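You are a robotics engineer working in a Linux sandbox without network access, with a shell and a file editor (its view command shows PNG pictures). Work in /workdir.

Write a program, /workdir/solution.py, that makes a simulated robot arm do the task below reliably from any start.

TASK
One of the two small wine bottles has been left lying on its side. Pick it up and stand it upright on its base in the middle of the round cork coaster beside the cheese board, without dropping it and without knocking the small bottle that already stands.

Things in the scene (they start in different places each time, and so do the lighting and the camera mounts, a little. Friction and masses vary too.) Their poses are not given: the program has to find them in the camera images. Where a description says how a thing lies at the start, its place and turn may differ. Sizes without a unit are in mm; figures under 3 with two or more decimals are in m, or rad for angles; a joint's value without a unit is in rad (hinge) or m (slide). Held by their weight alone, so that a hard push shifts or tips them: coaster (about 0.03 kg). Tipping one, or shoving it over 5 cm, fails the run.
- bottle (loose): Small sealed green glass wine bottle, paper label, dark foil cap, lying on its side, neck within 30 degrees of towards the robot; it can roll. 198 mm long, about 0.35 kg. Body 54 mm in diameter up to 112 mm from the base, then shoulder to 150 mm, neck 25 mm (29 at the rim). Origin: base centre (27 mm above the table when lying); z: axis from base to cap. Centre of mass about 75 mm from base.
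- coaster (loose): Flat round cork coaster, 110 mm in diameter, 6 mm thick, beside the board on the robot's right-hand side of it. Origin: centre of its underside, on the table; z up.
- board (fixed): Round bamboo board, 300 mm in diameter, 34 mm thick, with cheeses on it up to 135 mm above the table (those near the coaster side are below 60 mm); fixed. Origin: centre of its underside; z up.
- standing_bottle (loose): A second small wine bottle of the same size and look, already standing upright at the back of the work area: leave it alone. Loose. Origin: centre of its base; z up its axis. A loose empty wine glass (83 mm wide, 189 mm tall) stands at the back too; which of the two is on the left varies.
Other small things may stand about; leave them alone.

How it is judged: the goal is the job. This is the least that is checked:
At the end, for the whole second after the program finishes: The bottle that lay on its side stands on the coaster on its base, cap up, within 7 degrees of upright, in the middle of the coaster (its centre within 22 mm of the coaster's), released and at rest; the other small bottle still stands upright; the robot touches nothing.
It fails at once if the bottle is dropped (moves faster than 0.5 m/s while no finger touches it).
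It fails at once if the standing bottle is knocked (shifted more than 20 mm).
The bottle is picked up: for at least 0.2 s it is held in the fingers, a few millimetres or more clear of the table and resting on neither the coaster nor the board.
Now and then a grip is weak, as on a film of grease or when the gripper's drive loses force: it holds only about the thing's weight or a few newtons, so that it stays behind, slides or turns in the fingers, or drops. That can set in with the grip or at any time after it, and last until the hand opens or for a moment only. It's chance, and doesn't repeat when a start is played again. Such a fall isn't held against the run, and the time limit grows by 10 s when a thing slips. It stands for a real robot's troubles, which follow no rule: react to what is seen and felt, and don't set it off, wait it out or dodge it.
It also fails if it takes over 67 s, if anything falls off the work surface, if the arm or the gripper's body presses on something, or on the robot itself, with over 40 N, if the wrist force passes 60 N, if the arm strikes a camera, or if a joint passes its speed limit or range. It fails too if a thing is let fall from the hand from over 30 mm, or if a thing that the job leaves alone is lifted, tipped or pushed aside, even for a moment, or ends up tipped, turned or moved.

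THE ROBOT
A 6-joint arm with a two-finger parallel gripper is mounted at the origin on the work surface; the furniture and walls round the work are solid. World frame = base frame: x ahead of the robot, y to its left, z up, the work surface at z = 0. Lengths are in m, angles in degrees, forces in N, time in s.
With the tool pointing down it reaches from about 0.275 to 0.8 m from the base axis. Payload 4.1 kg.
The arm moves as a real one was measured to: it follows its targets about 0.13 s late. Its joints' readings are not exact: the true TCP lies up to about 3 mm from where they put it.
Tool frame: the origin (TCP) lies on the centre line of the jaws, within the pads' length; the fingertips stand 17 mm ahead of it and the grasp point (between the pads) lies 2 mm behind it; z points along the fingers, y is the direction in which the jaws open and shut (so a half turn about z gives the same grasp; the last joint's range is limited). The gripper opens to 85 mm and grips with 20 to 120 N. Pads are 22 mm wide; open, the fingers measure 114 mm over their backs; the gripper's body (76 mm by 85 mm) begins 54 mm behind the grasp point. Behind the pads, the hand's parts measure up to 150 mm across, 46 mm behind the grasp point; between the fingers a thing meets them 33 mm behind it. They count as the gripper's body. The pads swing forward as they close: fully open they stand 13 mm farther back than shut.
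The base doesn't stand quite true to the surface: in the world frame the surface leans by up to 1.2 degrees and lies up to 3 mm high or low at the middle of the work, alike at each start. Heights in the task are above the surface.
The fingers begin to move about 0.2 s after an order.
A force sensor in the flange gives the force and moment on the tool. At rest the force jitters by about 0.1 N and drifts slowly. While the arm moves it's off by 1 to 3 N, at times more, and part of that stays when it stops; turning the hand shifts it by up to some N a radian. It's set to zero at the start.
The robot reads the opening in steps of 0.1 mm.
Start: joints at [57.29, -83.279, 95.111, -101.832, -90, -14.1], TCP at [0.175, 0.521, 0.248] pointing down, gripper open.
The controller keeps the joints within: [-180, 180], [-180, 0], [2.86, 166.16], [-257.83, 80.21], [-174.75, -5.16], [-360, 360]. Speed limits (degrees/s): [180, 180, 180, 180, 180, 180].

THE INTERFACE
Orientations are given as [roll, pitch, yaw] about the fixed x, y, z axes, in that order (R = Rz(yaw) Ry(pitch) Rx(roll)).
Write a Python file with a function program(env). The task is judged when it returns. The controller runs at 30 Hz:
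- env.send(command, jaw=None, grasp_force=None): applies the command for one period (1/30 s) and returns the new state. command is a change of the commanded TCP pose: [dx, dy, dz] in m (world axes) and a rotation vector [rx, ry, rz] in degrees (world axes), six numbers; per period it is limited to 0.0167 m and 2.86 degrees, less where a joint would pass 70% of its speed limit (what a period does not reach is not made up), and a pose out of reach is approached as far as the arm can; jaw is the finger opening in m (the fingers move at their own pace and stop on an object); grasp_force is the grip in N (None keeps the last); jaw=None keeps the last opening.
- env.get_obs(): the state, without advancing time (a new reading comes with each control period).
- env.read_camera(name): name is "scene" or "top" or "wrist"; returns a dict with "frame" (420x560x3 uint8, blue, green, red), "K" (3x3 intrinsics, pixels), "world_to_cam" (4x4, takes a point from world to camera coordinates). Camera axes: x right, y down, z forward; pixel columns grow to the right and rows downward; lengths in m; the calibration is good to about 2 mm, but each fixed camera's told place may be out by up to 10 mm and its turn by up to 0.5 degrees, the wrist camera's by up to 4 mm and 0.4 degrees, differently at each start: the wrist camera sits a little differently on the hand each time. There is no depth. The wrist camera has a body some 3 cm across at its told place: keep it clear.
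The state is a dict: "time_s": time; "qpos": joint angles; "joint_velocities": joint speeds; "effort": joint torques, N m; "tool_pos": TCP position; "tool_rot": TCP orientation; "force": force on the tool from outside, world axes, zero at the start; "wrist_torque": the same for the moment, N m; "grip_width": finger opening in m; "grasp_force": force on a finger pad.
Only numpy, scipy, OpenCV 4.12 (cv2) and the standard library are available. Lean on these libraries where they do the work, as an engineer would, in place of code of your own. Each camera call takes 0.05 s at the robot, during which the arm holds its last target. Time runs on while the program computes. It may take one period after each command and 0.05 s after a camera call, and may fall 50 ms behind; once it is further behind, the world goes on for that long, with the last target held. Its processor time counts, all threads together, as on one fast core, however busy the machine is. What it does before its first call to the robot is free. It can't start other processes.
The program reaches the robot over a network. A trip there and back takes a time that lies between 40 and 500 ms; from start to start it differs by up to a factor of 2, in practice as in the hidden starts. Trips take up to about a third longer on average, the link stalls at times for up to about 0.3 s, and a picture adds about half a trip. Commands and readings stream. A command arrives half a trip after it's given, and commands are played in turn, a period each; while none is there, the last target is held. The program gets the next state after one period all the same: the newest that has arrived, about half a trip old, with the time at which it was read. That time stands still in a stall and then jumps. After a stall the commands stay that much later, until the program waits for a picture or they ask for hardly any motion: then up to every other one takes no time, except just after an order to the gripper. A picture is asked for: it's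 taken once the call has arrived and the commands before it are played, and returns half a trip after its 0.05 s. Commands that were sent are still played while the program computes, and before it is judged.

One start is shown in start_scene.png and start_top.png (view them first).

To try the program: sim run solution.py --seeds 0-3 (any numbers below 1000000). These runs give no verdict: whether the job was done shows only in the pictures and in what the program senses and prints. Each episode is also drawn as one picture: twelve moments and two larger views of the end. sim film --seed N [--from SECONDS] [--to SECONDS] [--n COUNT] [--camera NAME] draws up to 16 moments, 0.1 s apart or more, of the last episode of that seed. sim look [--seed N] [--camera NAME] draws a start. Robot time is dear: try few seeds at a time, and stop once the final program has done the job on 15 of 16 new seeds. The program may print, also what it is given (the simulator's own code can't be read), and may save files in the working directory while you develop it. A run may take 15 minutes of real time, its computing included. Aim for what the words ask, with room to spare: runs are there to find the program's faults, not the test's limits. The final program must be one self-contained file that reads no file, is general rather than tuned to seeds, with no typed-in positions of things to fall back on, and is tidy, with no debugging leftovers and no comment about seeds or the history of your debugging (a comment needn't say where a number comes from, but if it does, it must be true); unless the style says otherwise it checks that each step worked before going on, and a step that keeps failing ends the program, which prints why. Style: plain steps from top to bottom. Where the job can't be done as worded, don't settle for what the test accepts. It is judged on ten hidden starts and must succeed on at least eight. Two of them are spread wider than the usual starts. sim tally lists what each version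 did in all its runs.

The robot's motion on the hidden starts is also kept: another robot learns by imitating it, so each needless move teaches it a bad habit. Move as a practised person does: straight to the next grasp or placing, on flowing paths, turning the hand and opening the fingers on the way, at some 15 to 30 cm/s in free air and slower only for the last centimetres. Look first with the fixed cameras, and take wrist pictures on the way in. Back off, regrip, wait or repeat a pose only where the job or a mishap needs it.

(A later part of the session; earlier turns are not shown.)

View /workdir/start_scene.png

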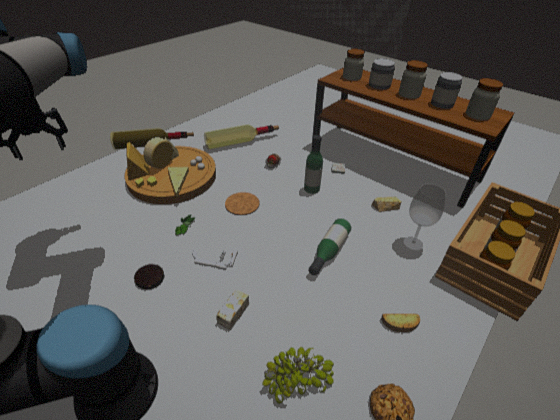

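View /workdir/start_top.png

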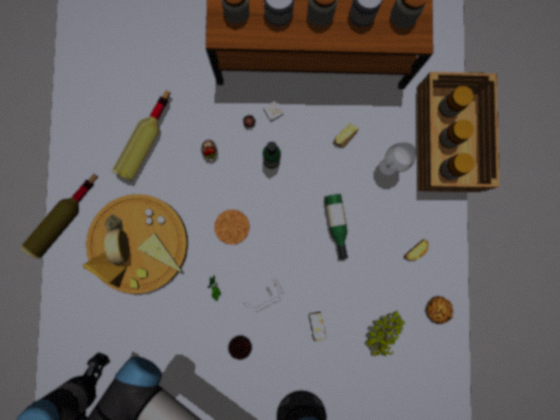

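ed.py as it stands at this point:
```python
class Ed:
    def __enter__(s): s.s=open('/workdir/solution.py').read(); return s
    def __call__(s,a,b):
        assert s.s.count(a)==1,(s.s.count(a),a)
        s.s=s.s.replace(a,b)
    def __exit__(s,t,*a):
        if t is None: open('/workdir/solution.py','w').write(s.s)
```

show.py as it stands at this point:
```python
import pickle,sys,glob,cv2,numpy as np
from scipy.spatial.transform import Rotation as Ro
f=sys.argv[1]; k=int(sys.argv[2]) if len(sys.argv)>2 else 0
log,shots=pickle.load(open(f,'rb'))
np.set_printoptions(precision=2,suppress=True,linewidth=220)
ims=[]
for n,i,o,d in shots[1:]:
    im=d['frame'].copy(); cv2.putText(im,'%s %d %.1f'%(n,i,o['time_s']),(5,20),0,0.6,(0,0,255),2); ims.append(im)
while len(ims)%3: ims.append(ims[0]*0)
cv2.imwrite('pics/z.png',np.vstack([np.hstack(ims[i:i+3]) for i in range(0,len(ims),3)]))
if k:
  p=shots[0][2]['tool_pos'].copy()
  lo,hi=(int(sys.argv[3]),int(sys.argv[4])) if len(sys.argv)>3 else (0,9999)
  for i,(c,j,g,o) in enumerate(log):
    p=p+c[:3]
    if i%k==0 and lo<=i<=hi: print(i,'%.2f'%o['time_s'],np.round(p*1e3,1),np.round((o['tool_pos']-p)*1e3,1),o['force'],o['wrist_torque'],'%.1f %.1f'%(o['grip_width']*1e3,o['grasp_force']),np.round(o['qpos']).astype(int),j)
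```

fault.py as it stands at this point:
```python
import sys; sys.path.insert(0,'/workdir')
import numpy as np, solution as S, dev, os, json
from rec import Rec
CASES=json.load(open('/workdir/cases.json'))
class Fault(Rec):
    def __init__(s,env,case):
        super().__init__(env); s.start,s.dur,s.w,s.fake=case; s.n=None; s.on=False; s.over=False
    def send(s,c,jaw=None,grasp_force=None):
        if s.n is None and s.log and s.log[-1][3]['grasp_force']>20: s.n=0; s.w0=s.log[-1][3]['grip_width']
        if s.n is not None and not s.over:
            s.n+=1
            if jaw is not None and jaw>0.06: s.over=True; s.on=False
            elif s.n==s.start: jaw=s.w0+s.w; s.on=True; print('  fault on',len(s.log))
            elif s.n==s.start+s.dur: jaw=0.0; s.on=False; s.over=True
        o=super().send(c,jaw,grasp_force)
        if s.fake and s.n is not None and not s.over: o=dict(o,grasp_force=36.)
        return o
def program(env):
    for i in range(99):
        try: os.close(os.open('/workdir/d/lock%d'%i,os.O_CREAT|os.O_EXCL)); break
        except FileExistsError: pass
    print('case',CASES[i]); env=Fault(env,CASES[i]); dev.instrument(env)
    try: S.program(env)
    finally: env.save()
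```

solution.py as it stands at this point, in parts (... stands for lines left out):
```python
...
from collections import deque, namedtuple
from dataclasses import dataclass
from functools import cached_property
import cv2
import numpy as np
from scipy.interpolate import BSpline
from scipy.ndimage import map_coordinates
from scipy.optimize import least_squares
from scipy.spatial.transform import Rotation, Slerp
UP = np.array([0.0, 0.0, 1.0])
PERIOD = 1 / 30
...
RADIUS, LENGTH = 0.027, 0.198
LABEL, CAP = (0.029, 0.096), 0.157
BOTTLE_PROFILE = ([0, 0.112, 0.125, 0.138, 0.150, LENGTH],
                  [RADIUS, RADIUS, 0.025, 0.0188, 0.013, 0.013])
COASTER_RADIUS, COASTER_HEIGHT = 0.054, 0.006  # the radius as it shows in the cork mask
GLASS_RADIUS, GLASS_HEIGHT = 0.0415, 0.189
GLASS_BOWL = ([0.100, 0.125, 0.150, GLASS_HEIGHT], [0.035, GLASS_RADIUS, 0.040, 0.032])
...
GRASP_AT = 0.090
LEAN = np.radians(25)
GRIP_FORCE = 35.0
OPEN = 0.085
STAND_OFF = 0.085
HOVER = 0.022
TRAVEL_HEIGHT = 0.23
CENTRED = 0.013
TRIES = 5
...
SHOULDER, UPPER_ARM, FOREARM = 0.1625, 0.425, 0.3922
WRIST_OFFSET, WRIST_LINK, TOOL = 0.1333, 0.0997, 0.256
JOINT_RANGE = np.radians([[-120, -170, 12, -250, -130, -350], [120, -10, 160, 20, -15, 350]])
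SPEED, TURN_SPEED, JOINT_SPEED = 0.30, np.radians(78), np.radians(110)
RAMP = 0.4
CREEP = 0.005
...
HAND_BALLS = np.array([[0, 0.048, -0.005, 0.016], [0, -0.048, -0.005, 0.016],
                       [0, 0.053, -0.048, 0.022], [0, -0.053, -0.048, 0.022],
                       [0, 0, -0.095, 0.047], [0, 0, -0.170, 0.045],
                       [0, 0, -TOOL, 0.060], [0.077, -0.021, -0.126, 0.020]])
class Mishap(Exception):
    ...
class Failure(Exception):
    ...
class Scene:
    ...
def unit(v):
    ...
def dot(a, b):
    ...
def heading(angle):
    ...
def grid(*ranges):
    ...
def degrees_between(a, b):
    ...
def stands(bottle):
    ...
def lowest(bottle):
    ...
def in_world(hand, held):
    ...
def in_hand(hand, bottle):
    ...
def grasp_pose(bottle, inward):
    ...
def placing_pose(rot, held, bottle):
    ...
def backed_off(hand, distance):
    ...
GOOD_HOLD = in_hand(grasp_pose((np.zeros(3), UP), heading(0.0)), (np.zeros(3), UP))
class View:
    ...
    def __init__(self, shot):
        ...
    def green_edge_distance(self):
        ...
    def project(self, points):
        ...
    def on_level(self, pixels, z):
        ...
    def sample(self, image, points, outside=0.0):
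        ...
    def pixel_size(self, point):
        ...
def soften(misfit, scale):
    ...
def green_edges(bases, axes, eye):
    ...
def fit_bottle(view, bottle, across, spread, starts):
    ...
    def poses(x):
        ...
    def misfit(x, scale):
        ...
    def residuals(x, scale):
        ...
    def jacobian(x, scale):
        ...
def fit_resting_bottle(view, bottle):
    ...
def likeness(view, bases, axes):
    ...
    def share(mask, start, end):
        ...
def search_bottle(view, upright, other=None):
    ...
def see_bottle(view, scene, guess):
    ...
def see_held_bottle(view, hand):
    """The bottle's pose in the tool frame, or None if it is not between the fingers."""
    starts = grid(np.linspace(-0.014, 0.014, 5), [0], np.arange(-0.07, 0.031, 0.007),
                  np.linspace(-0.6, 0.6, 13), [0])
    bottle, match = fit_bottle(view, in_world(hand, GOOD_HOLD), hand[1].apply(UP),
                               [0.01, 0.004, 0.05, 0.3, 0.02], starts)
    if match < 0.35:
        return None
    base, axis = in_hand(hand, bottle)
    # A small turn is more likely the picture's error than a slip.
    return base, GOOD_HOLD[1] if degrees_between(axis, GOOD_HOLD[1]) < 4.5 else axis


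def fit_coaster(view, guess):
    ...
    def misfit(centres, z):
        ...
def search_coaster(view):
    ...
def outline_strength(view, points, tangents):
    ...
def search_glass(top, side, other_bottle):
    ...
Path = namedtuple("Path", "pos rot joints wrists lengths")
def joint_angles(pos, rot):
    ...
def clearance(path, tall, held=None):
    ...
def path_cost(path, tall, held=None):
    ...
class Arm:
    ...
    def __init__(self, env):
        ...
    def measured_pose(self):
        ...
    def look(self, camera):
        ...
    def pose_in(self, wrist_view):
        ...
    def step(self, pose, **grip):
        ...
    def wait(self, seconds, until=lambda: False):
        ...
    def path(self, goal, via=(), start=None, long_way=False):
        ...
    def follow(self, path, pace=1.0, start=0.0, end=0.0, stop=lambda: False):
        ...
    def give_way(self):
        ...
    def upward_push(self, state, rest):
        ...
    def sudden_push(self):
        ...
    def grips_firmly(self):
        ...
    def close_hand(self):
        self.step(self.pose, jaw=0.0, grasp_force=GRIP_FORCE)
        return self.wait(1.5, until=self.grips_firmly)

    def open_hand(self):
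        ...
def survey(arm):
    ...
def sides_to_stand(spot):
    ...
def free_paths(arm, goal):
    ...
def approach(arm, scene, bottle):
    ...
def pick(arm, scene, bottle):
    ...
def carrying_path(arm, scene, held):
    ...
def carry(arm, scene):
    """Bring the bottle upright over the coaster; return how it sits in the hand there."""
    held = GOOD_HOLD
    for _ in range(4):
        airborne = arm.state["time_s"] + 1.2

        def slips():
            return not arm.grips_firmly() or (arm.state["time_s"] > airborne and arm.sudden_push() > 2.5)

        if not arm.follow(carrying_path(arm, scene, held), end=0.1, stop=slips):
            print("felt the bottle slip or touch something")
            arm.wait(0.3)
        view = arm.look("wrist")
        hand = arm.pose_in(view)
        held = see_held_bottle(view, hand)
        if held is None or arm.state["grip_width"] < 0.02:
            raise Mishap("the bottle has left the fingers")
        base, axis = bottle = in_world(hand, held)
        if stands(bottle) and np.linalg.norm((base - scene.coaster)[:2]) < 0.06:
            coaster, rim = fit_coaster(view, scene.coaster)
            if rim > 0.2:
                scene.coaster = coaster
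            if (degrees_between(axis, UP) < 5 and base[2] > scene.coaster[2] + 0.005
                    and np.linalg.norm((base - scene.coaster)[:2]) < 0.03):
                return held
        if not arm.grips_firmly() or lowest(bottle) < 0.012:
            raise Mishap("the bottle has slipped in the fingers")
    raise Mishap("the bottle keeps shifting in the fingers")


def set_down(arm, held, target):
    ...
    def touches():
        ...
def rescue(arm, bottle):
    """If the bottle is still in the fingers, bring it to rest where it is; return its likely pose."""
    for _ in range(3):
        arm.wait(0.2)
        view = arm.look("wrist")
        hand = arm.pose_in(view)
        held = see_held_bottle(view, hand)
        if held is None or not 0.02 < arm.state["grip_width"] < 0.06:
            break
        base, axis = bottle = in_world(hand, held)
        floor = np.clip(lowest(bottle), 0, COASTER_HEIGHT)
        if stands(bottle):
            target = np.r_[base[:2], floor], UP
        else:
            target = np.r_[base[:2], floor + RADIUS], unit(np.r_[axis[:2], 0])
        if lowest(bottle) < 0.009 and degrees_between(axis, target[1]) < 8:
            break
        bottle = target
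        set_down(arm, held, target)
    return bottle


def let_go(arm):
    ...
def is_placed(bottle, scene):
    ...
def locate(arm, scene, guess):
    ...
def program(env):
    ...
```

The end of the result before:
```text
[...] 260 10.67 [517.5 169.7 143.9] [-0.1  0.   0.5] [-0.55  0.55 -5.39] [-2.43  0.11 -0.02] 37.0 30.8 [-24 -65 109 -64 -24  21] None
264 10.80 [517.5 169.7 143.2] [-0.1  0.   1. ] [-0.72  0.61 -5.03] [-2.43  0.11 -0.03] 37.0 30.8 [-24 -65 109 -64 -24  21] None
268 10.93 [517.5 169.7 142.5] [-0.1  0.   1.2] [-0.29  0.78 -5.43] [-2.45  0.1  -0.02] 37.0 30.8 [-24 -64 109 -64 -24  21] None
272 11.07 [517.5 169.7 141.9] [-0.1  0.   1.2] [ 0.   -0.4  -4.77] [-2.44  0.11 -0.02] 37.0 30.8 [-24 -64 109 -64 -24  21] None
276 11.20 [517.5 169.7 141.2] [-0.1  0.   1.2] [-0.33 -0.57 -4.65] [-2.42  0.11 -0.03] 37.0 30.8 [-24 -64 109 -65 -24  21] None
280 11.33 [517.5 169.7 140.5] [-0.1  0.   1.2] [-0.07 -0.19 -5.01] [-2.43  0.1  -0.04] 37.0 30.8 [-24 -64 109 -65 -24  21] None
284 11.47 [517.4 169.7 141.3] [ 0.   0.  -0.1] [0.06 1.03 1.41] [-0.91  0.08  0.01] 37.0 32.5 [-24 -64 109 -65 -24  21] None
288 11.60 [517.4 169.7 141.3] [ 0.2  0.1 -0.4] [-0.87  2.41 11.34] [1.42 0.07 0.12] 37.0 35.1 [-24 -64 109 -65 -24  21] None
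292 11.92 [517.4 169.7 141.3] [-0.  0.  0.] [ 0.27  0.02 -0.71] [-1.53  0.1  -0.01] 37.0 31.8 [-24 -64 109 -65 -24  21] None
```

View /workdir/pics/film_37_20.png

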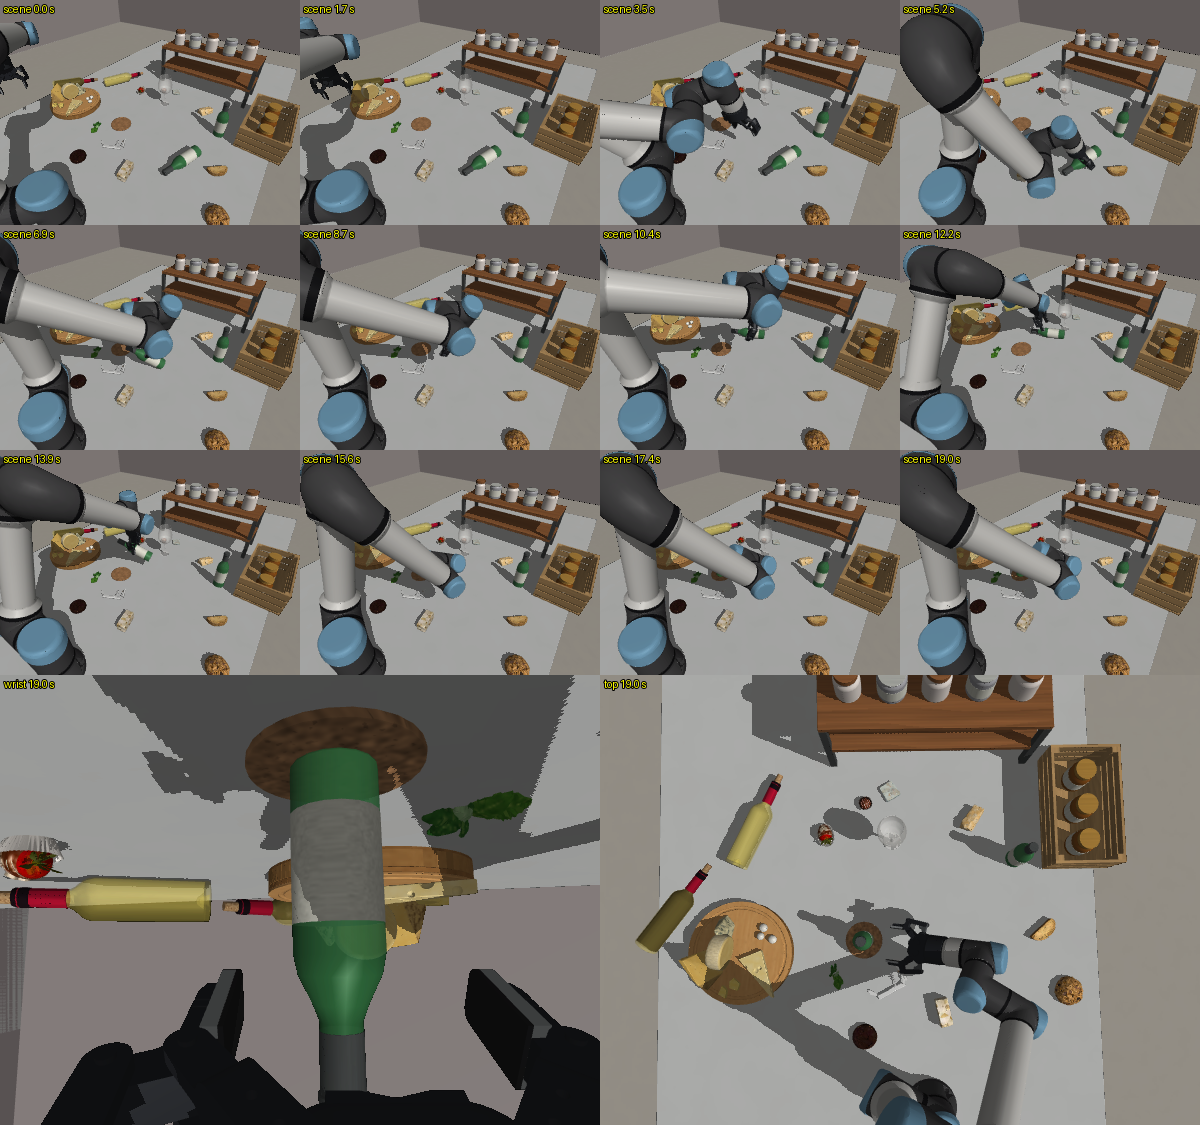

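```bash
cd /workdir; python - <<'E'
from ed import Ed
with Ed() as R:
    R('''            if np.linalg.norm(self.state["force"] - self.readings[0]["force"]) > 16:
''','''            if self.bumped():
''')
    R('''    def give_way(self):''','''    def bumped(self):
        """Whether a load has come on faster than the force sensor drifts."""
        now, before = self.state["force"], self.readings[0]["force"]
        return np.linalg.norm(now - before) > BUMP and np.linalg.norm(now) > np.linalg.norm(before)

    def give_way(self):''')
    R('''CREEP = 0.005
''','''CREEP = 0.005
TOUCH, BUMP = 2.5, 16.0
''')
    R("arm.sudden_push() > 2.5","arm.sudden_push() > TOUCH")
    R("arm.upward_push(arm.state, rest) > 2.5","arm.upward_push(arm.state, rest) > TOUCH")
    R('''        return abs(self.state["grip_width"] - 2 * RADIUS) < 0.004 and self.state["grasp_force"] > 0.6 * GRIP_FORCE
''','''        return (abs(self.state["grip_width"] - 2 * RADIUS) < 0.004
                and self.state["grasp_force"] > 0.6 * GRIP_FORCE)
''')
    R('''        return self.wait(1.5, until=self.grips_firmly)
''','''        self.wait(1.5, until=self.grips_firmly)
        self.wait(2 * PERIOD)  # the jolt of the closing fingers passes
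        return self.grips_firmly()
''')
    R('''        if not arm.grips_firmly() or lowest(bottle) < 0.012:
''','''        shifted = np.linalg.norm(held[0] - GOOD_HOLD[0]) > 0.008
        if not arm.grips_firmly() or (shifted and lowest(bottle) < 0.012):
''')
    a=R.s.index("    over = np.r_[near[:2]"); b=R.s.index("    last_reading = None")
    R(R.s[a:b],'''    rest = arm.state

    def touches():
        return arm.upward_push(arm.state, rest) > TOUCH

    turn = (rot * arm.pose[1].inv()).magnitude()
    if turn > 0.1:
        # The hand swings in an arc, so that the bottle's edge stays off the table.
        crest = (arm.pose[0] + near) / 2 + (0.006 + 0.04 * turn ** 2) * UP
        arrived = arm.follow(arm.path((near, rot), [(crest, 0.5)]), pace=0.4)
        arm.wait(0.3)
        rest = arm.state
    else:
        over = np.r_[near[:2], max((arm.pose[0][2] + near[2]) / 2, near[2])]
        arrived = arm.follow(arm.path((near, rot), [(over, 1)]), pace=0.25, end=CREEP / SPEED, stop=touches)
    if not arrived:
        arm.give_way()
        return False
''')
    R('''    pos, rot = backed_off(arm.pose, STAND_OFF)
    path = arm.path((pos, rot))
    if np.any(path.joints[-1] > JOINT_RANGE[1]) or pos[2] < arm.pose[0][2]:
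        path = arm.path((backed_off(arm.pose, 0.05)[0] + 0.06 * UP, rot))
    if pos[2] < TRAVEL_HEIGHT and not arm.follow(path, pace=0.7):
''','''    path = arm.path(backed_off(arm.pose, STAND_OFF))
    if np.any(path.joints[-1] > JOINT_RANGE[1]):
        path = arm.path((backed_off(arm.pose, 0.05)[0] + 0.06 * UP, arm.pose[1]))
    if path.pos[-1, 2] < TRAVEL_HEIGHT and not arm.follow(path, pace=0.7):
''')
    R('''        return bottle, Scene(coaster, other, [(*other[:2], RADIUS, LENGTH), (*glass[:2], GLASS_RADIUS, GLASS_HEIGHT)])
''','''        tall = [(*other[:2], RADIUS, LENGTH), (*glass[:2], GLASS_RADIUS, GLASS_HEIGHT)]
        return bottle, Scene(coaster, other, tall)
''')
    R('''    feet = other_bottle * [1, 1, 0] + grid(np.arange(-0.16, 0.16, 0.005), np.arange(-0.6, 0.6, 0.005), [0])
    feet = feet[(np.linalg.norm(feet - other_bottle, axis=1) > 0.07)
                & (np.abs(feet[:, 1]) < 0.45)][:, None]
''','''    feet = grid(other_bottle[0] + np.arange(-0.16, 0.16, 0.005), np.arange(-0.45, 0.45, 0.005), [0])
    feet = feet[np.linalg.norm(feet - other_bottle, axis=1) > 0.07][:, None]
''')
    R('''GRASP_AT = 0.090
LEAN = np.radians(25)
GRIP_FORCE = 35.0
OPEN = 0.085
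STAND_OFF = 0.085
HOVER = 0.022
TRAVEL_HEIGHT = 0.23
CENTRED = 0.013
''','''GRASP_AT = 0.090       # a little above the centre of mass
LEAN = np.radians(25)  # of the hand, from square to the bottle towards its neck
GRIP_FORCE = 35.0
OPEN = 0.085
STAND_OFF = 0.085      # from the grasp, for the wrist pictures before and after it
HOVER = 0.022          # of the base over the coaster, for the wrist picture there
TRAVEL_HEIGHT = 0.23
CENTRED = 0.013
''')
    R('''RAMP = 0.4
CREEP = 0.005
TOUCH, BUMP = 2.5, 16.0
''','''RAMP = 0.4               # seconds from rest to cruising speed
CREEP = 0.005            # speed over the last millimetres of setting down
TOUCH, BUMP = 2.5, 16.0  # forces that count as support under the bottle, and as a collision
''')
    R('''    centres = np.concatenate([path.wrists, centres], axis=1)
''','''    centres = np.concatenate([path.wrists, centres], axis=1)
    wrist_and_camera = [0, 1, len(HAND_BALLS), len(HAND_BALLS) + 1]
''')
    R("[:, [0, 1, 8, 9]]","[:, wrist_and_camera]")
    R('''def program(env):
    arm''','''def program(env):
    """Look, pick, carry upright, set down, let go and check; after a mishap, start afresh."""
    arm''')
E
awk 'length>110' solution.py; rm -f d/lock*; echo '[[36,3,0.004,0],[50,7,0.006,0],[72,999,0.003,1],[18,5,0.003,0]]' > cases.json; sim run fault.py --seeds 21-24
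```

```text
seed 21: ran (18.14 s, 0.19 s of it while the program computed)
  peaks (forces smoothed over 0.04 s; joint_speed as a share of its limit): {'wrist_N': 4.77, 'joint_speed': 0.49}
  printed:
    case [36, 3, 0.004, 0]
      0.76 #0 survey ((array([ 0.6107, -0.0399,  0.0267]), array([-0.8505,  0.526 ,  0.0001])), array([0.5641, 0.2064, 0.006 ]), array([ 0.7621, -0.2996,  0.8171,  0.075 ]))
      3.44 #74 see_bottle (array([ 0.6035, -0.0474,  0.026 ]), array([-0.856 ,  0.517 , -0.0041]))
      4.81 #115 pick 
      fault on 148
    felt the bottle slip or touch something
      6.77 #167 see_held_bottle (array([-5.0849, 20.8231, 56.013 ]), 56.3)
    try 1: the bottle has slipped in the fingers
      7.18 #173 see_held_bottle (array([ 40.8692,  34.378 , -14.5594]), 67.5)
      8.91 #218 see_bottle (array([0.5349, 0.093 , 0.0281]), array([-0.0649,  0.9979, -0.0025]))
      9.32 #224 see_bottle (array([0.535 , 0.0926, 0.0284]), array([-0.0643,  0.9979, -0.0028]))
      10.98 #267 see_bottle (array([0.535 , 0.0889, 0.0287]), array([-0.0633,  0.998 , -0.0024]))
      12.34 #308 pick 
      14.37 #362 see_held_bottle (array([-3.198 , -0.0139,  4.663 ]), 0.0)
      14.37 #362 carry 
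      15.33 #391 set_down (True, array([0.5495, 0.1883, 0.0954]))
      16.79 #428 see_bottle (array([0.5546, 0.1977, 0.0027]), array([-0.0249, -0.0009,  0.9997]))
    done: the bottle stands 1 mm from the middle of the coaster
    saved /workdir/d/r22187268208.pkl
seed 22: stopped at 8.02 s: the arm or the gripper's body pressed on something with over 40 N (gripper body on bottle_c0) (8.02 s, 0.21 s of it while the program computed)
  peaks (forces smoothed over 0.04 s; joint_speed as a share of its limit): {'wrist_N': 12.77, 'joint_speed': 0.39}
  printed:
    case [50, 7, 0.006, 0]
      0.73 #0 survey ((array([ 0.6613, -0.1474,  0.0267]), array([-0.9931, -0.1173,  0.    ])), array([0.5491, 0.2   , 0.006 ]), array([ 0.7562,  0.1161,  0.7462, -0.26  ]))
      3.97 #91 see_bottle (array([ 0.6651, -0.1395,  0.0252]), array([-0.9909, -0.1347, -0.001 ]))
      5.57 #139 pick 
      fault on 186
    felt the bottle slip or touch something
    saved /workdir/d/r22173492272.pkl
seed 23: ran (11.17 s, 0.19 s of it while the program computed)
  peaks (forces smoothed over 0.04 s; joint_speed as a share of its limit): {'wrist_N': 3.74, 'joint_speed': 0.45}
  printed:
    case [72, 999, 0.003, 1]
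      0.88 #0 survey ((array([ 0.7123, -0.0055,  0.027 ]), array([-0.9705,  0.2413,  0.0001])), array([0.5491, 0.2226, 0.006 ]), array([ 0.7545, -0.2901,  0.7545,  0.135 ]))
      3.79 #79 see_bottle (array([0.7087, 0.0021, 0.028 ]), array([-0.9715,  0.237 , -0.0025]))
      5.16 #120 pick 
      7.64 #181 see_held_bottle (array([ 1.1802,  0.2063, -2.0884]), 0.0)
      7.64 #181 carry 
      fault on 189
      8.37 #203 set_down (True, array([0.5459, 0.2262, 0.1   ]))
      9.80 #238 see_bottle (array([0.5452, 0.2276, 0.0052]), array([-0.0121,  0.006 ,  0.9999]))
    done: the bottle stands 3 mm from the middle of the coaster
    saved /workdir/d/r22175667723.pkl
seed 24: ran (19.05 s, 0.19 s of it while the program computed)
  peaks (forces smoothed over 0.04 s; joint_speed as a share of its limit): {'wrist_N': 13.7, 'joint_speed': 0.45}
  printed:
    case [18, 5, 0.003, 0]
      0.88 #0 survey ((array([ 0.6596, -0.1434,  0.0266]), array([-0.9693, -0.246 , -0.    ])), array([0.4892, 0.1743, 0.006 ]), array([ 0.7476, -0.2549,  0.8076,  0.105 ]))
      4.21 #92 see_bottle (array([ 0.6703, -0.1482,  0.0265]), array([-0.9682, -0.2501, -0.003 ]))
      5.61 #134 pick 
      fault on 149
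    felt the bottle slip or touch something
      7.03 #169 see_held_bottle None
    try 1: the bottle has left the fingers
      7.48 #175 see_held_bottle None
      9.27 #221 see_bottle (array([0.6447, 0.0865, 0.0242]), array([-0.9848,  0.1736, -0.0021]))
      9.72 #227 see_bottle (array([0.6449, 0.0866, 0.0241]), array([-0.9848,  0.1736, -0.0021]))
      11.34 #268 see_bottle (array([0.6454, 0.0816, 0.024 ]), array([-0.9831,  0.1833, -0.0038]))
      12.71 #309 pick 
      15.04 #371 see_held_bottle (array([ 1.5146, -1.9255, -1.6579]), 0.0)
      15.04 #371 carry 
      16.23 #407 set_down (True, array([0.4992, 0.1609, 0.0928]))
      17.68 #443 see_bottle (array([ 0.5008,  0.1633, -0.0006]), array([-0.0157,  0.008 ,  0.9998]))
    done: the bottle stands 2 mm from the middle of the coaster
    saved /workdir/d/r22185360718.pkl
seed 21 drawn, picture: /workdir/pics/film_41_21.png
seed 22 drawn, picture: /workdir/pics/film_41_22.png
seed 23 drawn, picture: /workdir/pics/film_41_23.png
seed 24 drawn, picture: /workdir/pics/film_41_24.png
4 run
```

```bash
cd /workdir; python show.py d/r22173492272.pkl 1 184 230; sim film --seed 22 --from 7.2 --to 8.02 --n 8 --camera wrist; sim tally
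```

View /workdir/pics/film_41_22.png

```text
184 7.10 [549.4  90.6 140. ] [ -2.2 -77.4  -5.8] [ 0.78  1.48 -2.04] [-1.12  0.14  0.06] 53.7 37.4 [ -26  -77  108 -110  -63   10] None
185 7.12 [549.6  97.5 140. ] [ -2.3 -79.2  -5.2] [1.32 1.73 0.31] [-1.13  0.09  0.07] 53.7 37.4 [ -26  -77  108 -109  -63   12] None
186 7.15 [549.8 104.4 140. ] [ -2.3 -80.9  -4.6] [0.69 0.87 0.31] [-1.19  0.08  0.01] 53.7 37.4 [ -25  -77  107 -108  -62   13] 0.05972399999999999
187 7.20 [550.  111.3 139.8] [ -2.3 -77.4  -3.4] [ 1.14  1.23 -2.38] [-1.25  0.08  0.03] 53.7 37.4 [ -25  -76  107 -107  -60   16] None
188 7.22 [550.2 118.2 139.6] [ -2.3 -79.1  -2.7] [-0.88  1.89 -1.69] [-1.28  0.05  0.07] 53.7 37.4 [ -25  -76  107 -107  -59   17] None
189 7.25 [550.4 125.1 139.4] [ -2.4 -80.9  -2. ] [ 0.99  1.86 -2.37] [-1.34  0.06  0.04] 53.7 37.4 [ -25  -76  107 -106  -58   19] None
190 7.25 [550.6 132.  139.1] [ -2.6 -87.7  -1.7] [ 0.99  1.86 -2.37] [-1.34  0.06  0.04] 53.7 37.4 [ -25  -76  107 -106  -58   19] None
191 7.25 [550.8 138.9 138.7] [ -2.7 -94.6  -1.3] [ 0.99  1.86 -2.37] [-1.34  0.06  0.04] 53.7 37.4 [ -25  -76  107 -106  -58   19] None
192 7.25 [551.  145.8 138.2] [  -2.9 -101.5   -0.8] [ 0.99  1.86 -2.37] [-1.34  0.06  0.04] 53.7 37.4 [ -25  -76  107 -106  -58   19] None
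193 7.25 [551.2 152.6 137.6] [  -3.1 -108.3   -0.2] [ 0.99  1.86 -2.37] [-1.34  0.06  0.04] 53.7 37.4 [ -25  -76  107 -106  -58   19] 0.0
194 7.43 [551.3 159.4 136.9] [ -2.3 -77.1   2.4] [-0.42  1.66 -4.48] [-1.58  0.01  0.02] 53.7 37.4 [ -23  -75  107 -103  -52   29] None
195 7.47 [551.5 166.2 136.1] [ -2.3 -77.    3.3] [ 1.02  2.44 -1.54] [-1.6  -0.01  0.05] 53.7 37.4 [ -23  -74  107 -103  -50   31] None
196 7.49 [551.7 172.7 135.1] [ -2.3 -78.3   4.4] [ 1.42  1.72 -0.51] [-1.65 -0.    0.01] 53.7 37.4 [ -23  -74  108 -103  -49   32] None
197 7.53 [551.9 178.6 134. ] [ -2.2 -75.6   5.4] [-1.01  2.21  0.14] [-1.71 -0.    0.03] 53.7 37.4 [ -23  -74  108 -103  -48   34] None
198 7.57 [552.  183.9 132.7] [ -2.1 -74.    6.5] [ 0.19  4.77 -2.64] [-1.75  0.01  0.03] 53.7 37.4 [ -22  -74  108 -103  -46   36] None
199 7.59 [552.2 188.6 131.4] [ -2.1 -73.5   7.7] [ 0.56  2.16 -1.09] [-1.77  0.02  0.02] 53.7 37.4 [ -22  -74  109 -104  -45   38] None
200 7.62 [552.3 192.7 130. ] [ -1.9 -70.7   9. ] [0.56 1.83 2.55] [-1.17 -0.01  0.05] 57.3 0.0 [ -22  -74  109 -104  -44   40] None
201 7.67 [552.3 192.7 130. ] [ -1.6 -62.1   8.7] [1.82 3.75 0.88] [-1.16 -0.07 -0.02] 59.6 0.0 [ -22  -73  110 -105  -42   42] None
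202 7.70 [552.3 192.7 130. ] [ -1.3 -55.2   8.3] [2.03 3.12 3.09] [-1.21  0.03  0.07] 59.6 0.0 [ -21  -73  111 -105  -41   45] None
203 7.73 [552.3 192.7 130. ] [ -0.9 -48.3   8. ] [ 9.89  8.76 11.8 ] [ 0.65 -0.95 -0.91] 59.8 1.4 [ -21  -73  111 -106  -39   47] None
204 7.77 [552.3 192.7 130. ] [ -0.7 -41.5   7.4] [0.95 1.1  3.64] [-1.29  0.04  0.06] 59.8 0.0 [ -21  -73  112 -107  -38   49] None
205 7.80 [552.3 192.7 130. ] [ -0.5 -34.8   6.6] [1.55 3.35 2.47] [-1.28  0.03  0.03] 59.8 0.0 [ -20  -72  113 -108  -36   51] None
206 7.83 [552.3 192.7 130. ] [ -0.3 -28.3   5.7] [2.67 4.45 3.57] [-1.3   0.04  0.03] 59.2 0.0 [ -20  -72  114 -109  -35   54] None
207 7.87 [552.3 192.7 130. ] [ -0.1 -22.    4.7] [1.14 1.86 2.87] [-1.3   0.05  0.03] 55.1 0.0 [ -20  -72  114 -111  -34   56] None
208 7.88 [552.3 192.7 130. ] [ -0.1 -19.1   4.1] [1.79 1.04 3.31] [-1.31  0.06  0.03] 52.7 0.0 [ -20  -72  115 -111  -33   57] None
209 7.92 [552.3 192.7 130. ] [  0.1 -12.3   2.7] [2.87 3.16 1.99] [-1.29  0.07  0.02] 46.5 0.0 [ -19  -72  116 -113  -31   60] None
picture: /workdir/pics/part_0_22.png
version 1, grab.py: 16 runs, on seeds 0-15; peak wrist force 0 N, highest fall 0 mm, largest shift of a thing to be left alone 0 mm
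version 2, exp.py: 1 runs, on seeds 0; peak wrist force 12 N, highest fall 0 mm, largest shift of a thing to be left alone 0 mm
version 3, dev.py: 12 runs, on seeds 1-12; peak wrist force 32 N, highest fall 0 mm, largest shift of a thing to be left alone 0 mm
version 4, fault.py: 12 runs, on seeds 13-24; peak wrist force 15 N, highest fall 49 mm, largest shift of a thing to be left alone 0 mm
The program as it stands hasn't run.
```

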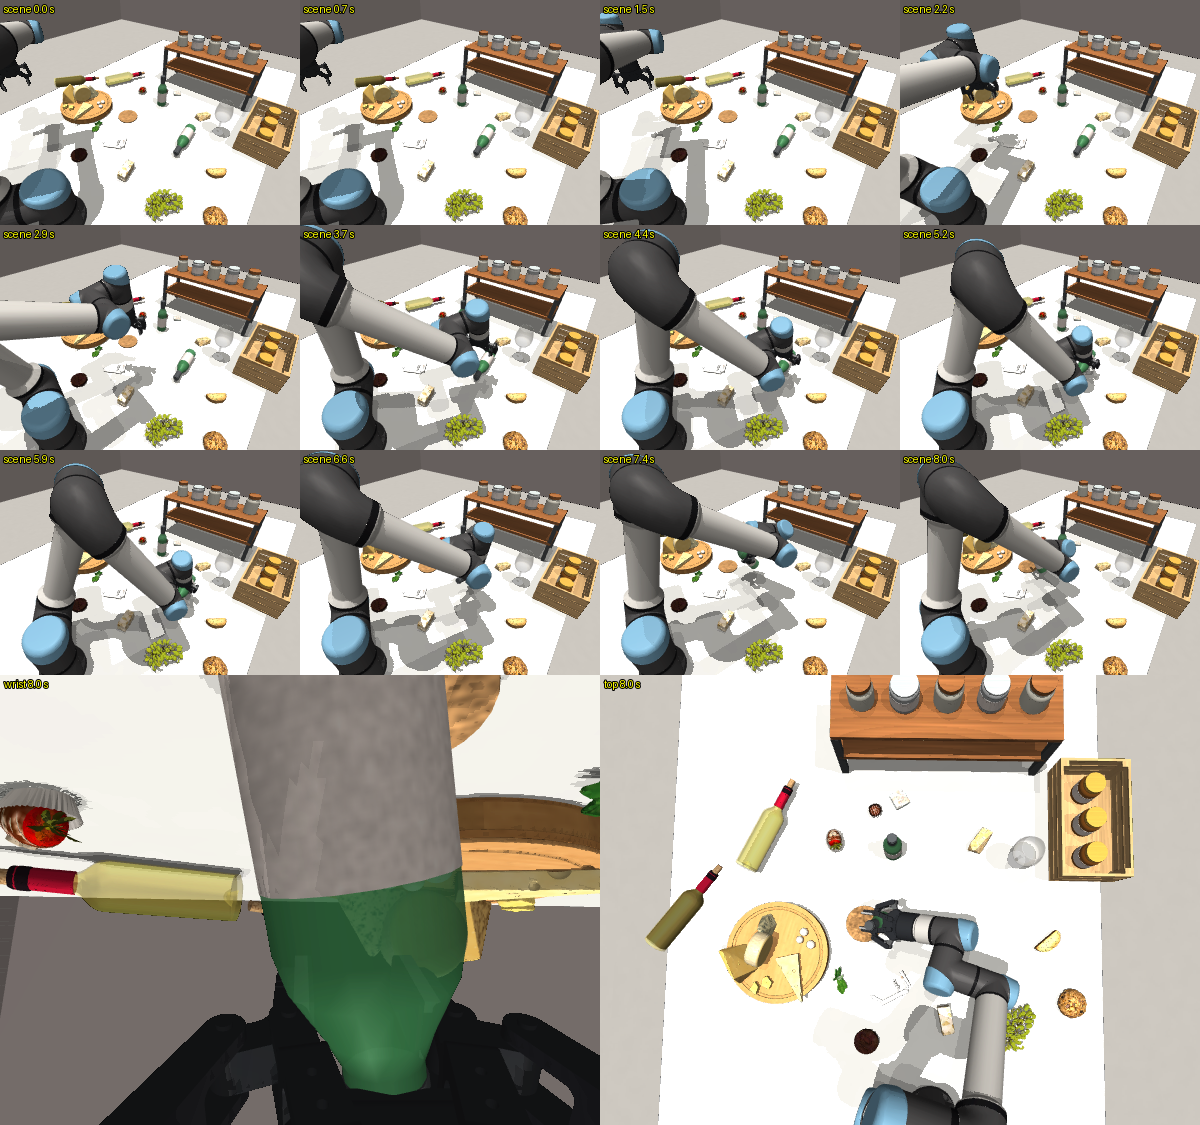

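```bash
cd /workdir; python - <<'E'
from ed import Ed
with Ed() as R:
    R("""GRIP_FORCE = 35.0
OPEN = 0.085
""","""GRIP_FORCE = 30.0
OPEN = 0.085
SHUT = 0.046           # wide enough not to pinch the neck if the bottle slides down
""")
    R("jaw=0.0, grasp","jaw=SHUT, grasp")
    R("""    if match < 0.35:
        return None
    base, axis = in_hand(hand, bottle)
""","""    base, axis = in_hand(hand, bottle)
    if match < 0.35 or np.linalg.norm(np.cross(base + 0.01 * UP, axis)) > 0.035:
        return None
""")
    R("""        if held is None or arm.state["grip_width"] < 0.02:""","""        if held is None:""")
    R("""        if held is None or not 0.02 < arm.state["grip_width"] < 0.06:""","""        if held is None or arm.state["grip_width"] > 0.07:""")
E
sed -i 's/jaw=0.0; s.on/jaw=S.SHUT; s.on/; s/grasp_force=36./grasp_force=31./' fault.py
rm -f d/lock*; echo '[[50,7,0.006,0],[44,7,0.006,0]]' > cases.json; sim run fault.py --seeds 22-22;  sim run fault.py --seeds 19-19
```

```text
seed 22: ran (19.95 s, 0.23 s of it while the program computed)
  peaks (forces smoothed over 0.04 s; joint_speed as a share of its limit): {'wrist_N': 5.18, 'joint_speed': 0.46}
  printed:
    case [50, 7, 0.006, 0]
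      0.69 #0 survey ((array([ 0.6613, -0.1474,  0.0267]), array([-0.9931, -0.1173,  0.    ])), array([0.5491, 0.2   , 0.006 ]), array([ 0.7562,  0.1161,  0.7462, -0.26  ]))
      3.92 #91 see_bottle (array([ 0.6651, -0.1395,  0.0253]), array([-0.9909, -0.1345, -0.0008]))
      5.53 #139 pick 
      fault on 186
    felt the bottle slip or touch something
      8.25 #210 see_held_bottle None
    try 1: the bottle has left the fingers
      8.65 #216 see_held_bottle None
      10.09 #252 see_bottle (array([0.592 , 0.1374, 0.0308]), array([-0.5568,  0.8306, -0.0107]))
      10.50 #258 see_bottle (array([0.5922, 0.1374, 0.0308]), array([-0.5567,  0.8306, -0.0101]))
      12.45 #310 see_bottle (array([0.5915, 0.1309, 0.0275]), array([-0.5522,  0.8337, -0.0043]))
      13.82 #351 pick 
      15.94 #409 see_held_bottle (array([ 0.8244, -0.2323, -2.6983]), 0.0)
      15.94 #409 carry 
      17.08 #443 set_down (True, array([0.551 , 0.2039, 0.0961]))
      18.61 #481 see_bottle (array([0.5517, 0.2057, 0.0038]), array([-0.0154,  0.0135,  0.9998]))
    done: the bottle stands 1 mm from the middle of the coaster
    saved /workdir/d/r22242427067.pkl
seed 22 drawn, picture: /workdir/pics/film_42_22.png
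1 run
seed 19: ran (20.42 s, 0.23 s of it while the program computed)
  peaks (forces smoothed over 0.04 s; joint_speed as a share of its limit): {'wrist_N': 8.45, 'joint_speed': 0.54}
  printed:
    case [44, 7, 0.006, 0]
      0.98 #0 survey ((array([ 0.5701, -0.1212,  0.0267]), array([-0.9359,  0.3523,  0.0002])), array([0.5178, 0.2469, 0.006 ]), array([ 0.7282,  0.0776,  0.7532, -0.24  ]))
      4.08 #80 see_bottle (array([ 0.5628, -0.1301,  0.0235]), array([-0.9336,  0.3583, -0.001 ]))
      5.47 #122 pick 
      fault on 163
    felt the bottle slip or touch something
      7.83 #184 see_held_bottle None
    try 1: the bottle has left the fingers
      8.28 #190 see_held_bottle None
      9.83 #227 see_bottle (array([0.5292, 0.1837, 0.0297]), array([-0.0558,  0.9984, -0.0009]))
      10.30 #233 see_bottle (array([0.5296, 0.1845, 0.0293]), array([-0.054 ,  0.9985, -0.0017]))
      12.28 #281 see_bottle (array([0.5297, 0.1796, 0.0276]), array([-0.0511,  0.9987,  0.0001]))
      13.68 #323 pick 
    felt the bottle slip or touch something
      15.79 #378 see_held_bottle (array([ 1.8697, -0.5825, -2.7373]), 0.0)
      16.46 #390 see_held_bottle (array([ 1.9137, -0.5937, -2.8083]), 0.0)
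      16.46 #390 carry 
      17.52 #422 set_down (True, array([0.5116, 0.2375, 0.0964]))
      19.05 #460 see_bottle (array([0.5121, 0.2389, 0.0033]), array([-0.0106,  0.0058,  0.9999]))
    done: the bottle stands 1 mm from the middle of the coaster
    saved /workdir/d/r22273207820.pkl
seed 19 drawn, picture: /workdir/pics/film_43_19.png
1 run
```

```bash
cd /workdir; python show.py d/r22273207820.pkl 2 318 380
```

View /workdir/pics/z.png

```text
318 13.53 [525.  270.8  30.3] [-0.  0.  0.] [-0.07 -0.87  0.09] [0.69 0.03 0.01] 63.5 0.0 [  24  -58   97 -119 -113  113] None
320 13.62 [525.  270.8  30.3] [0.1 0.  0.2] [-1.47 -0.94  2.76] [ 0.37  0.34 -0.15] 53.9 30.9 [  24  -58   97 -119 -113  113] None
322 13.68 [525.  270.8  30.3] [0.1 0.  0.2] [-1.53 -1.41  2.51] [ 0.35  0.28 -0.13] 53.9 30.9 [  24  -58   97 -119 -113  113] None
324 13.75 [524.9 271.9  32.7] [ 0.1 -1.1 -2.3] [-1.6  -1.19  2.52] [ 0.37  0.28 -0.13] 53.9 30.9 [  24  -58   97 -119 -113  113] None
326 13.82 [524.8 273.6  36.4] [ 0.2 -2.8 -6. ] [-1.61 -0.87  2.49] [ 0.36  0.28 -0.12] 53.9 30.9 [  24  -58   97 -119 -113  113] None
328 13.88 [524.6 276.8  43.9] [  0.4  -6.  -13.4] [-0.8  -1.61  0.95] [ 0.43  0.1  -0.03] 53.9 31.2 [  24  -58   97 -119 -113  113] None
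330 13.95 [524.3 281.1  54.5] [  0.5  -9.9 -23.4] [-0.47 -0.14 -4.42] [1.16 0.06 0.01] 53.9 32.1 [  24  -58   97 -119 -113  113] None
332 14.02 [523.8 285.9  68.5] [  0.8 -13.7 -35.4] [-0.52 -1.13 -5.4 ] [1.15 0.05 0.01] 53.9 32.1 [  24  -58   97 -119 -113  113] None
334 14.07 [523.  290.   85.4] [  1.5 -16.2 -48.6] [ 0.87 -1.44 -5.69] [ 1.16  0.05 -0.  ] 53.9 32.1 [  24  -59   96 -118 -113  113] None
336 14.15 [522.  291.4 100.1] [  2.2 -14.  -55.2] [ 0.84  0.11 -5.24] [1.19 0.04 0.01] 53.9 32.1 [  25  -59   96 -117 -113  114] None
338 14.21 [521.1 290.2 110. ] [  2.8  -9.2 -55.9] [ 0.26 -0.62 -5.16] [1.21 0.03 0.02] 53.9 32.1 [  25  -60   95 -116 -112  114] None
340 14.28 [520.3 287.7 116.9] [  3.1  -1.7 -47.5] [ 2.    0.57 -6.36] [1.24 0.04 0.01] 53.9 32.1 [  24  -62   95 -115 -111  114] None
342 14.35 [519.5 284.3 121.9] [  3.2   5.1 -37.3] [-0.06 -1.65 -3.32] [1.05 0.06 0.03] 53.9 32.1 [  24  -64   96 -116 -108  114] None
344 14.43 [518.8 280.8 126.1] [  3.1   9.6 -26.9] [-1.48 -1.21 -3.22] [0.77 0.09 0.02] 53.9 32.1 [  22  -67   97 -118 -104  114] None
346 14.48 [518.  277.3 129.8] [  3.1  12.2 -22. ] [ 0.11 -0.13 -2.58] [0.57 0.13 0.01] 53.9 32.1 [  21  -69   99 -120 -101  114] None
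348 14.54 [517.2 273.8 132.9] [  3.1  13.6 -18.7] [-1.17 -0.1  -3.68] [ 0.38  0.17 -0.01] 53.9 32.1 [  19  -71  102 -123  -98  114] None
350 14.62 [516.5 270.2 135.5] [  3.   13.7 -15. ] [-0.46  0.44 -3.82] [0.13 0.23 0.01] 53.9 32.1 [  17  -73  105 -127  -93  114] None
352 14.68 [515.7 266.7 137.4] [  3.   13.8 -12.6] [-0.3  -0.41 -3.63] [-0.06  0.29  0.  ] 53.9 32.1 [  15  -75  108 -130  -89  114] None
354 14.75 [515.  263.2 138.9] [  3.1  13.9 -10.3] [-1.79 -0.19 -4.44] [-0.28  0.35 -0.  ] 53.9 32.1 [  13  -77  110 -134  -85  114] None
356 14.79 [514.2 259.7 139.7] [ 3.4 15.2 -9.2] [-0.68 -0.95 -2.58] [-0.38  0.4  -0.01] 53.9 32.1 [  11  -78  112 -136  -82  114] None
358 14.79 [513.4 256.2 140. ] [ 4.1 18.7 -9.5] [-0.68 -0.95 -2.58] [-0.38  0.4  -0.01] 53.9 32.1 [  11  -78  112 -136  -82  114] None
360 14.95 [512.7 252.8 139.8] [ 3.2 13.9 -3.8] [-0.87 -0.62 -3.4 ] [-0.99  0.59 -0.06] 53.9 32.1 [   6  -81  119 -145  -72  114] None
362 15.02 [512.  249.4 139. ] [ 3.1 14.6 -2.2] [-1.13 -0.85 -5.09] [-1.11  0.75 -0.03] 53.9 32.1 [   4  -82  121 -147  -69  115] None
364 15.08 [511.3 246.2 137.8] [ 3.8 16.5  0.5] [ 1.99 -0.37 -3.42] [-0.84  0.6  -0.02] 53.9 32.1 [   3  -82  123 -149  -66  115] None
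366 15.15 [510.6 243.2 136.1] [ 4.1 17.1  2.9] [ 0.46  0.66 -4.55] [-1.05  0.72 -0.01] 53.9 32.2 [   1  -82  125 -153  -63  116] None
368 15.22 [510.1 240.7 133.7] [ 4.1 16.5  5.1] [-1.89  0.52 -3.58] [-1.24  0.81 -0.03] 53.9 32.2 [  -1  -82  127 -157  -58  117] None
370 15.28 [510.1 240.7 133.7] [ 3.6 13.1  4.8] [-1.   -1.09 -3.61] [-1.39  0.9  -0.04] 53.9 32.2 [  -3  -81  130 -163  -54  118] None
372 15.35 [510.1 240.7 133.7] [3.1 9.7 4.1] [-0.39 -0.58 -5.69] [-1.53  0.99 -0.04] 53.9 32.2 [  -6  -80  133 -168  -50  120] None
374 15.42 [510.1 240.7 133.7] [2.6 6.4 3. ] [-0.14 -0.87 -5.57] [-1.62  1.07 -0.04] 53.9 32.2 [  -8  -78  135 -174  -46  122] None
376 15.48 [510.1 240.7 133.7] [2.  3.3 1.3] [-0.11  0.1  -5.43] [-1.68  1.11 -0.07] 53.9 32.2 [ -10  -76  137 -181  -42  124] None
378 15.82 [510.1 240.7 133.5] [-0.1 -0.1 -0.3] [-0.42 -0.49 -5.16] [-1.78  1.23 -0.04] 53.9 32.2 [ -11  -73  139 -189  -37  127] None
380 15.89 [510.2 240.3 132. ] [-0.2  0.3  1.3] [-0.38 -0.17 -4.91] [-1.78  1.22 -0.03] 53.9 32.2 [ -11  -73  139 -189  -37  127] None
```

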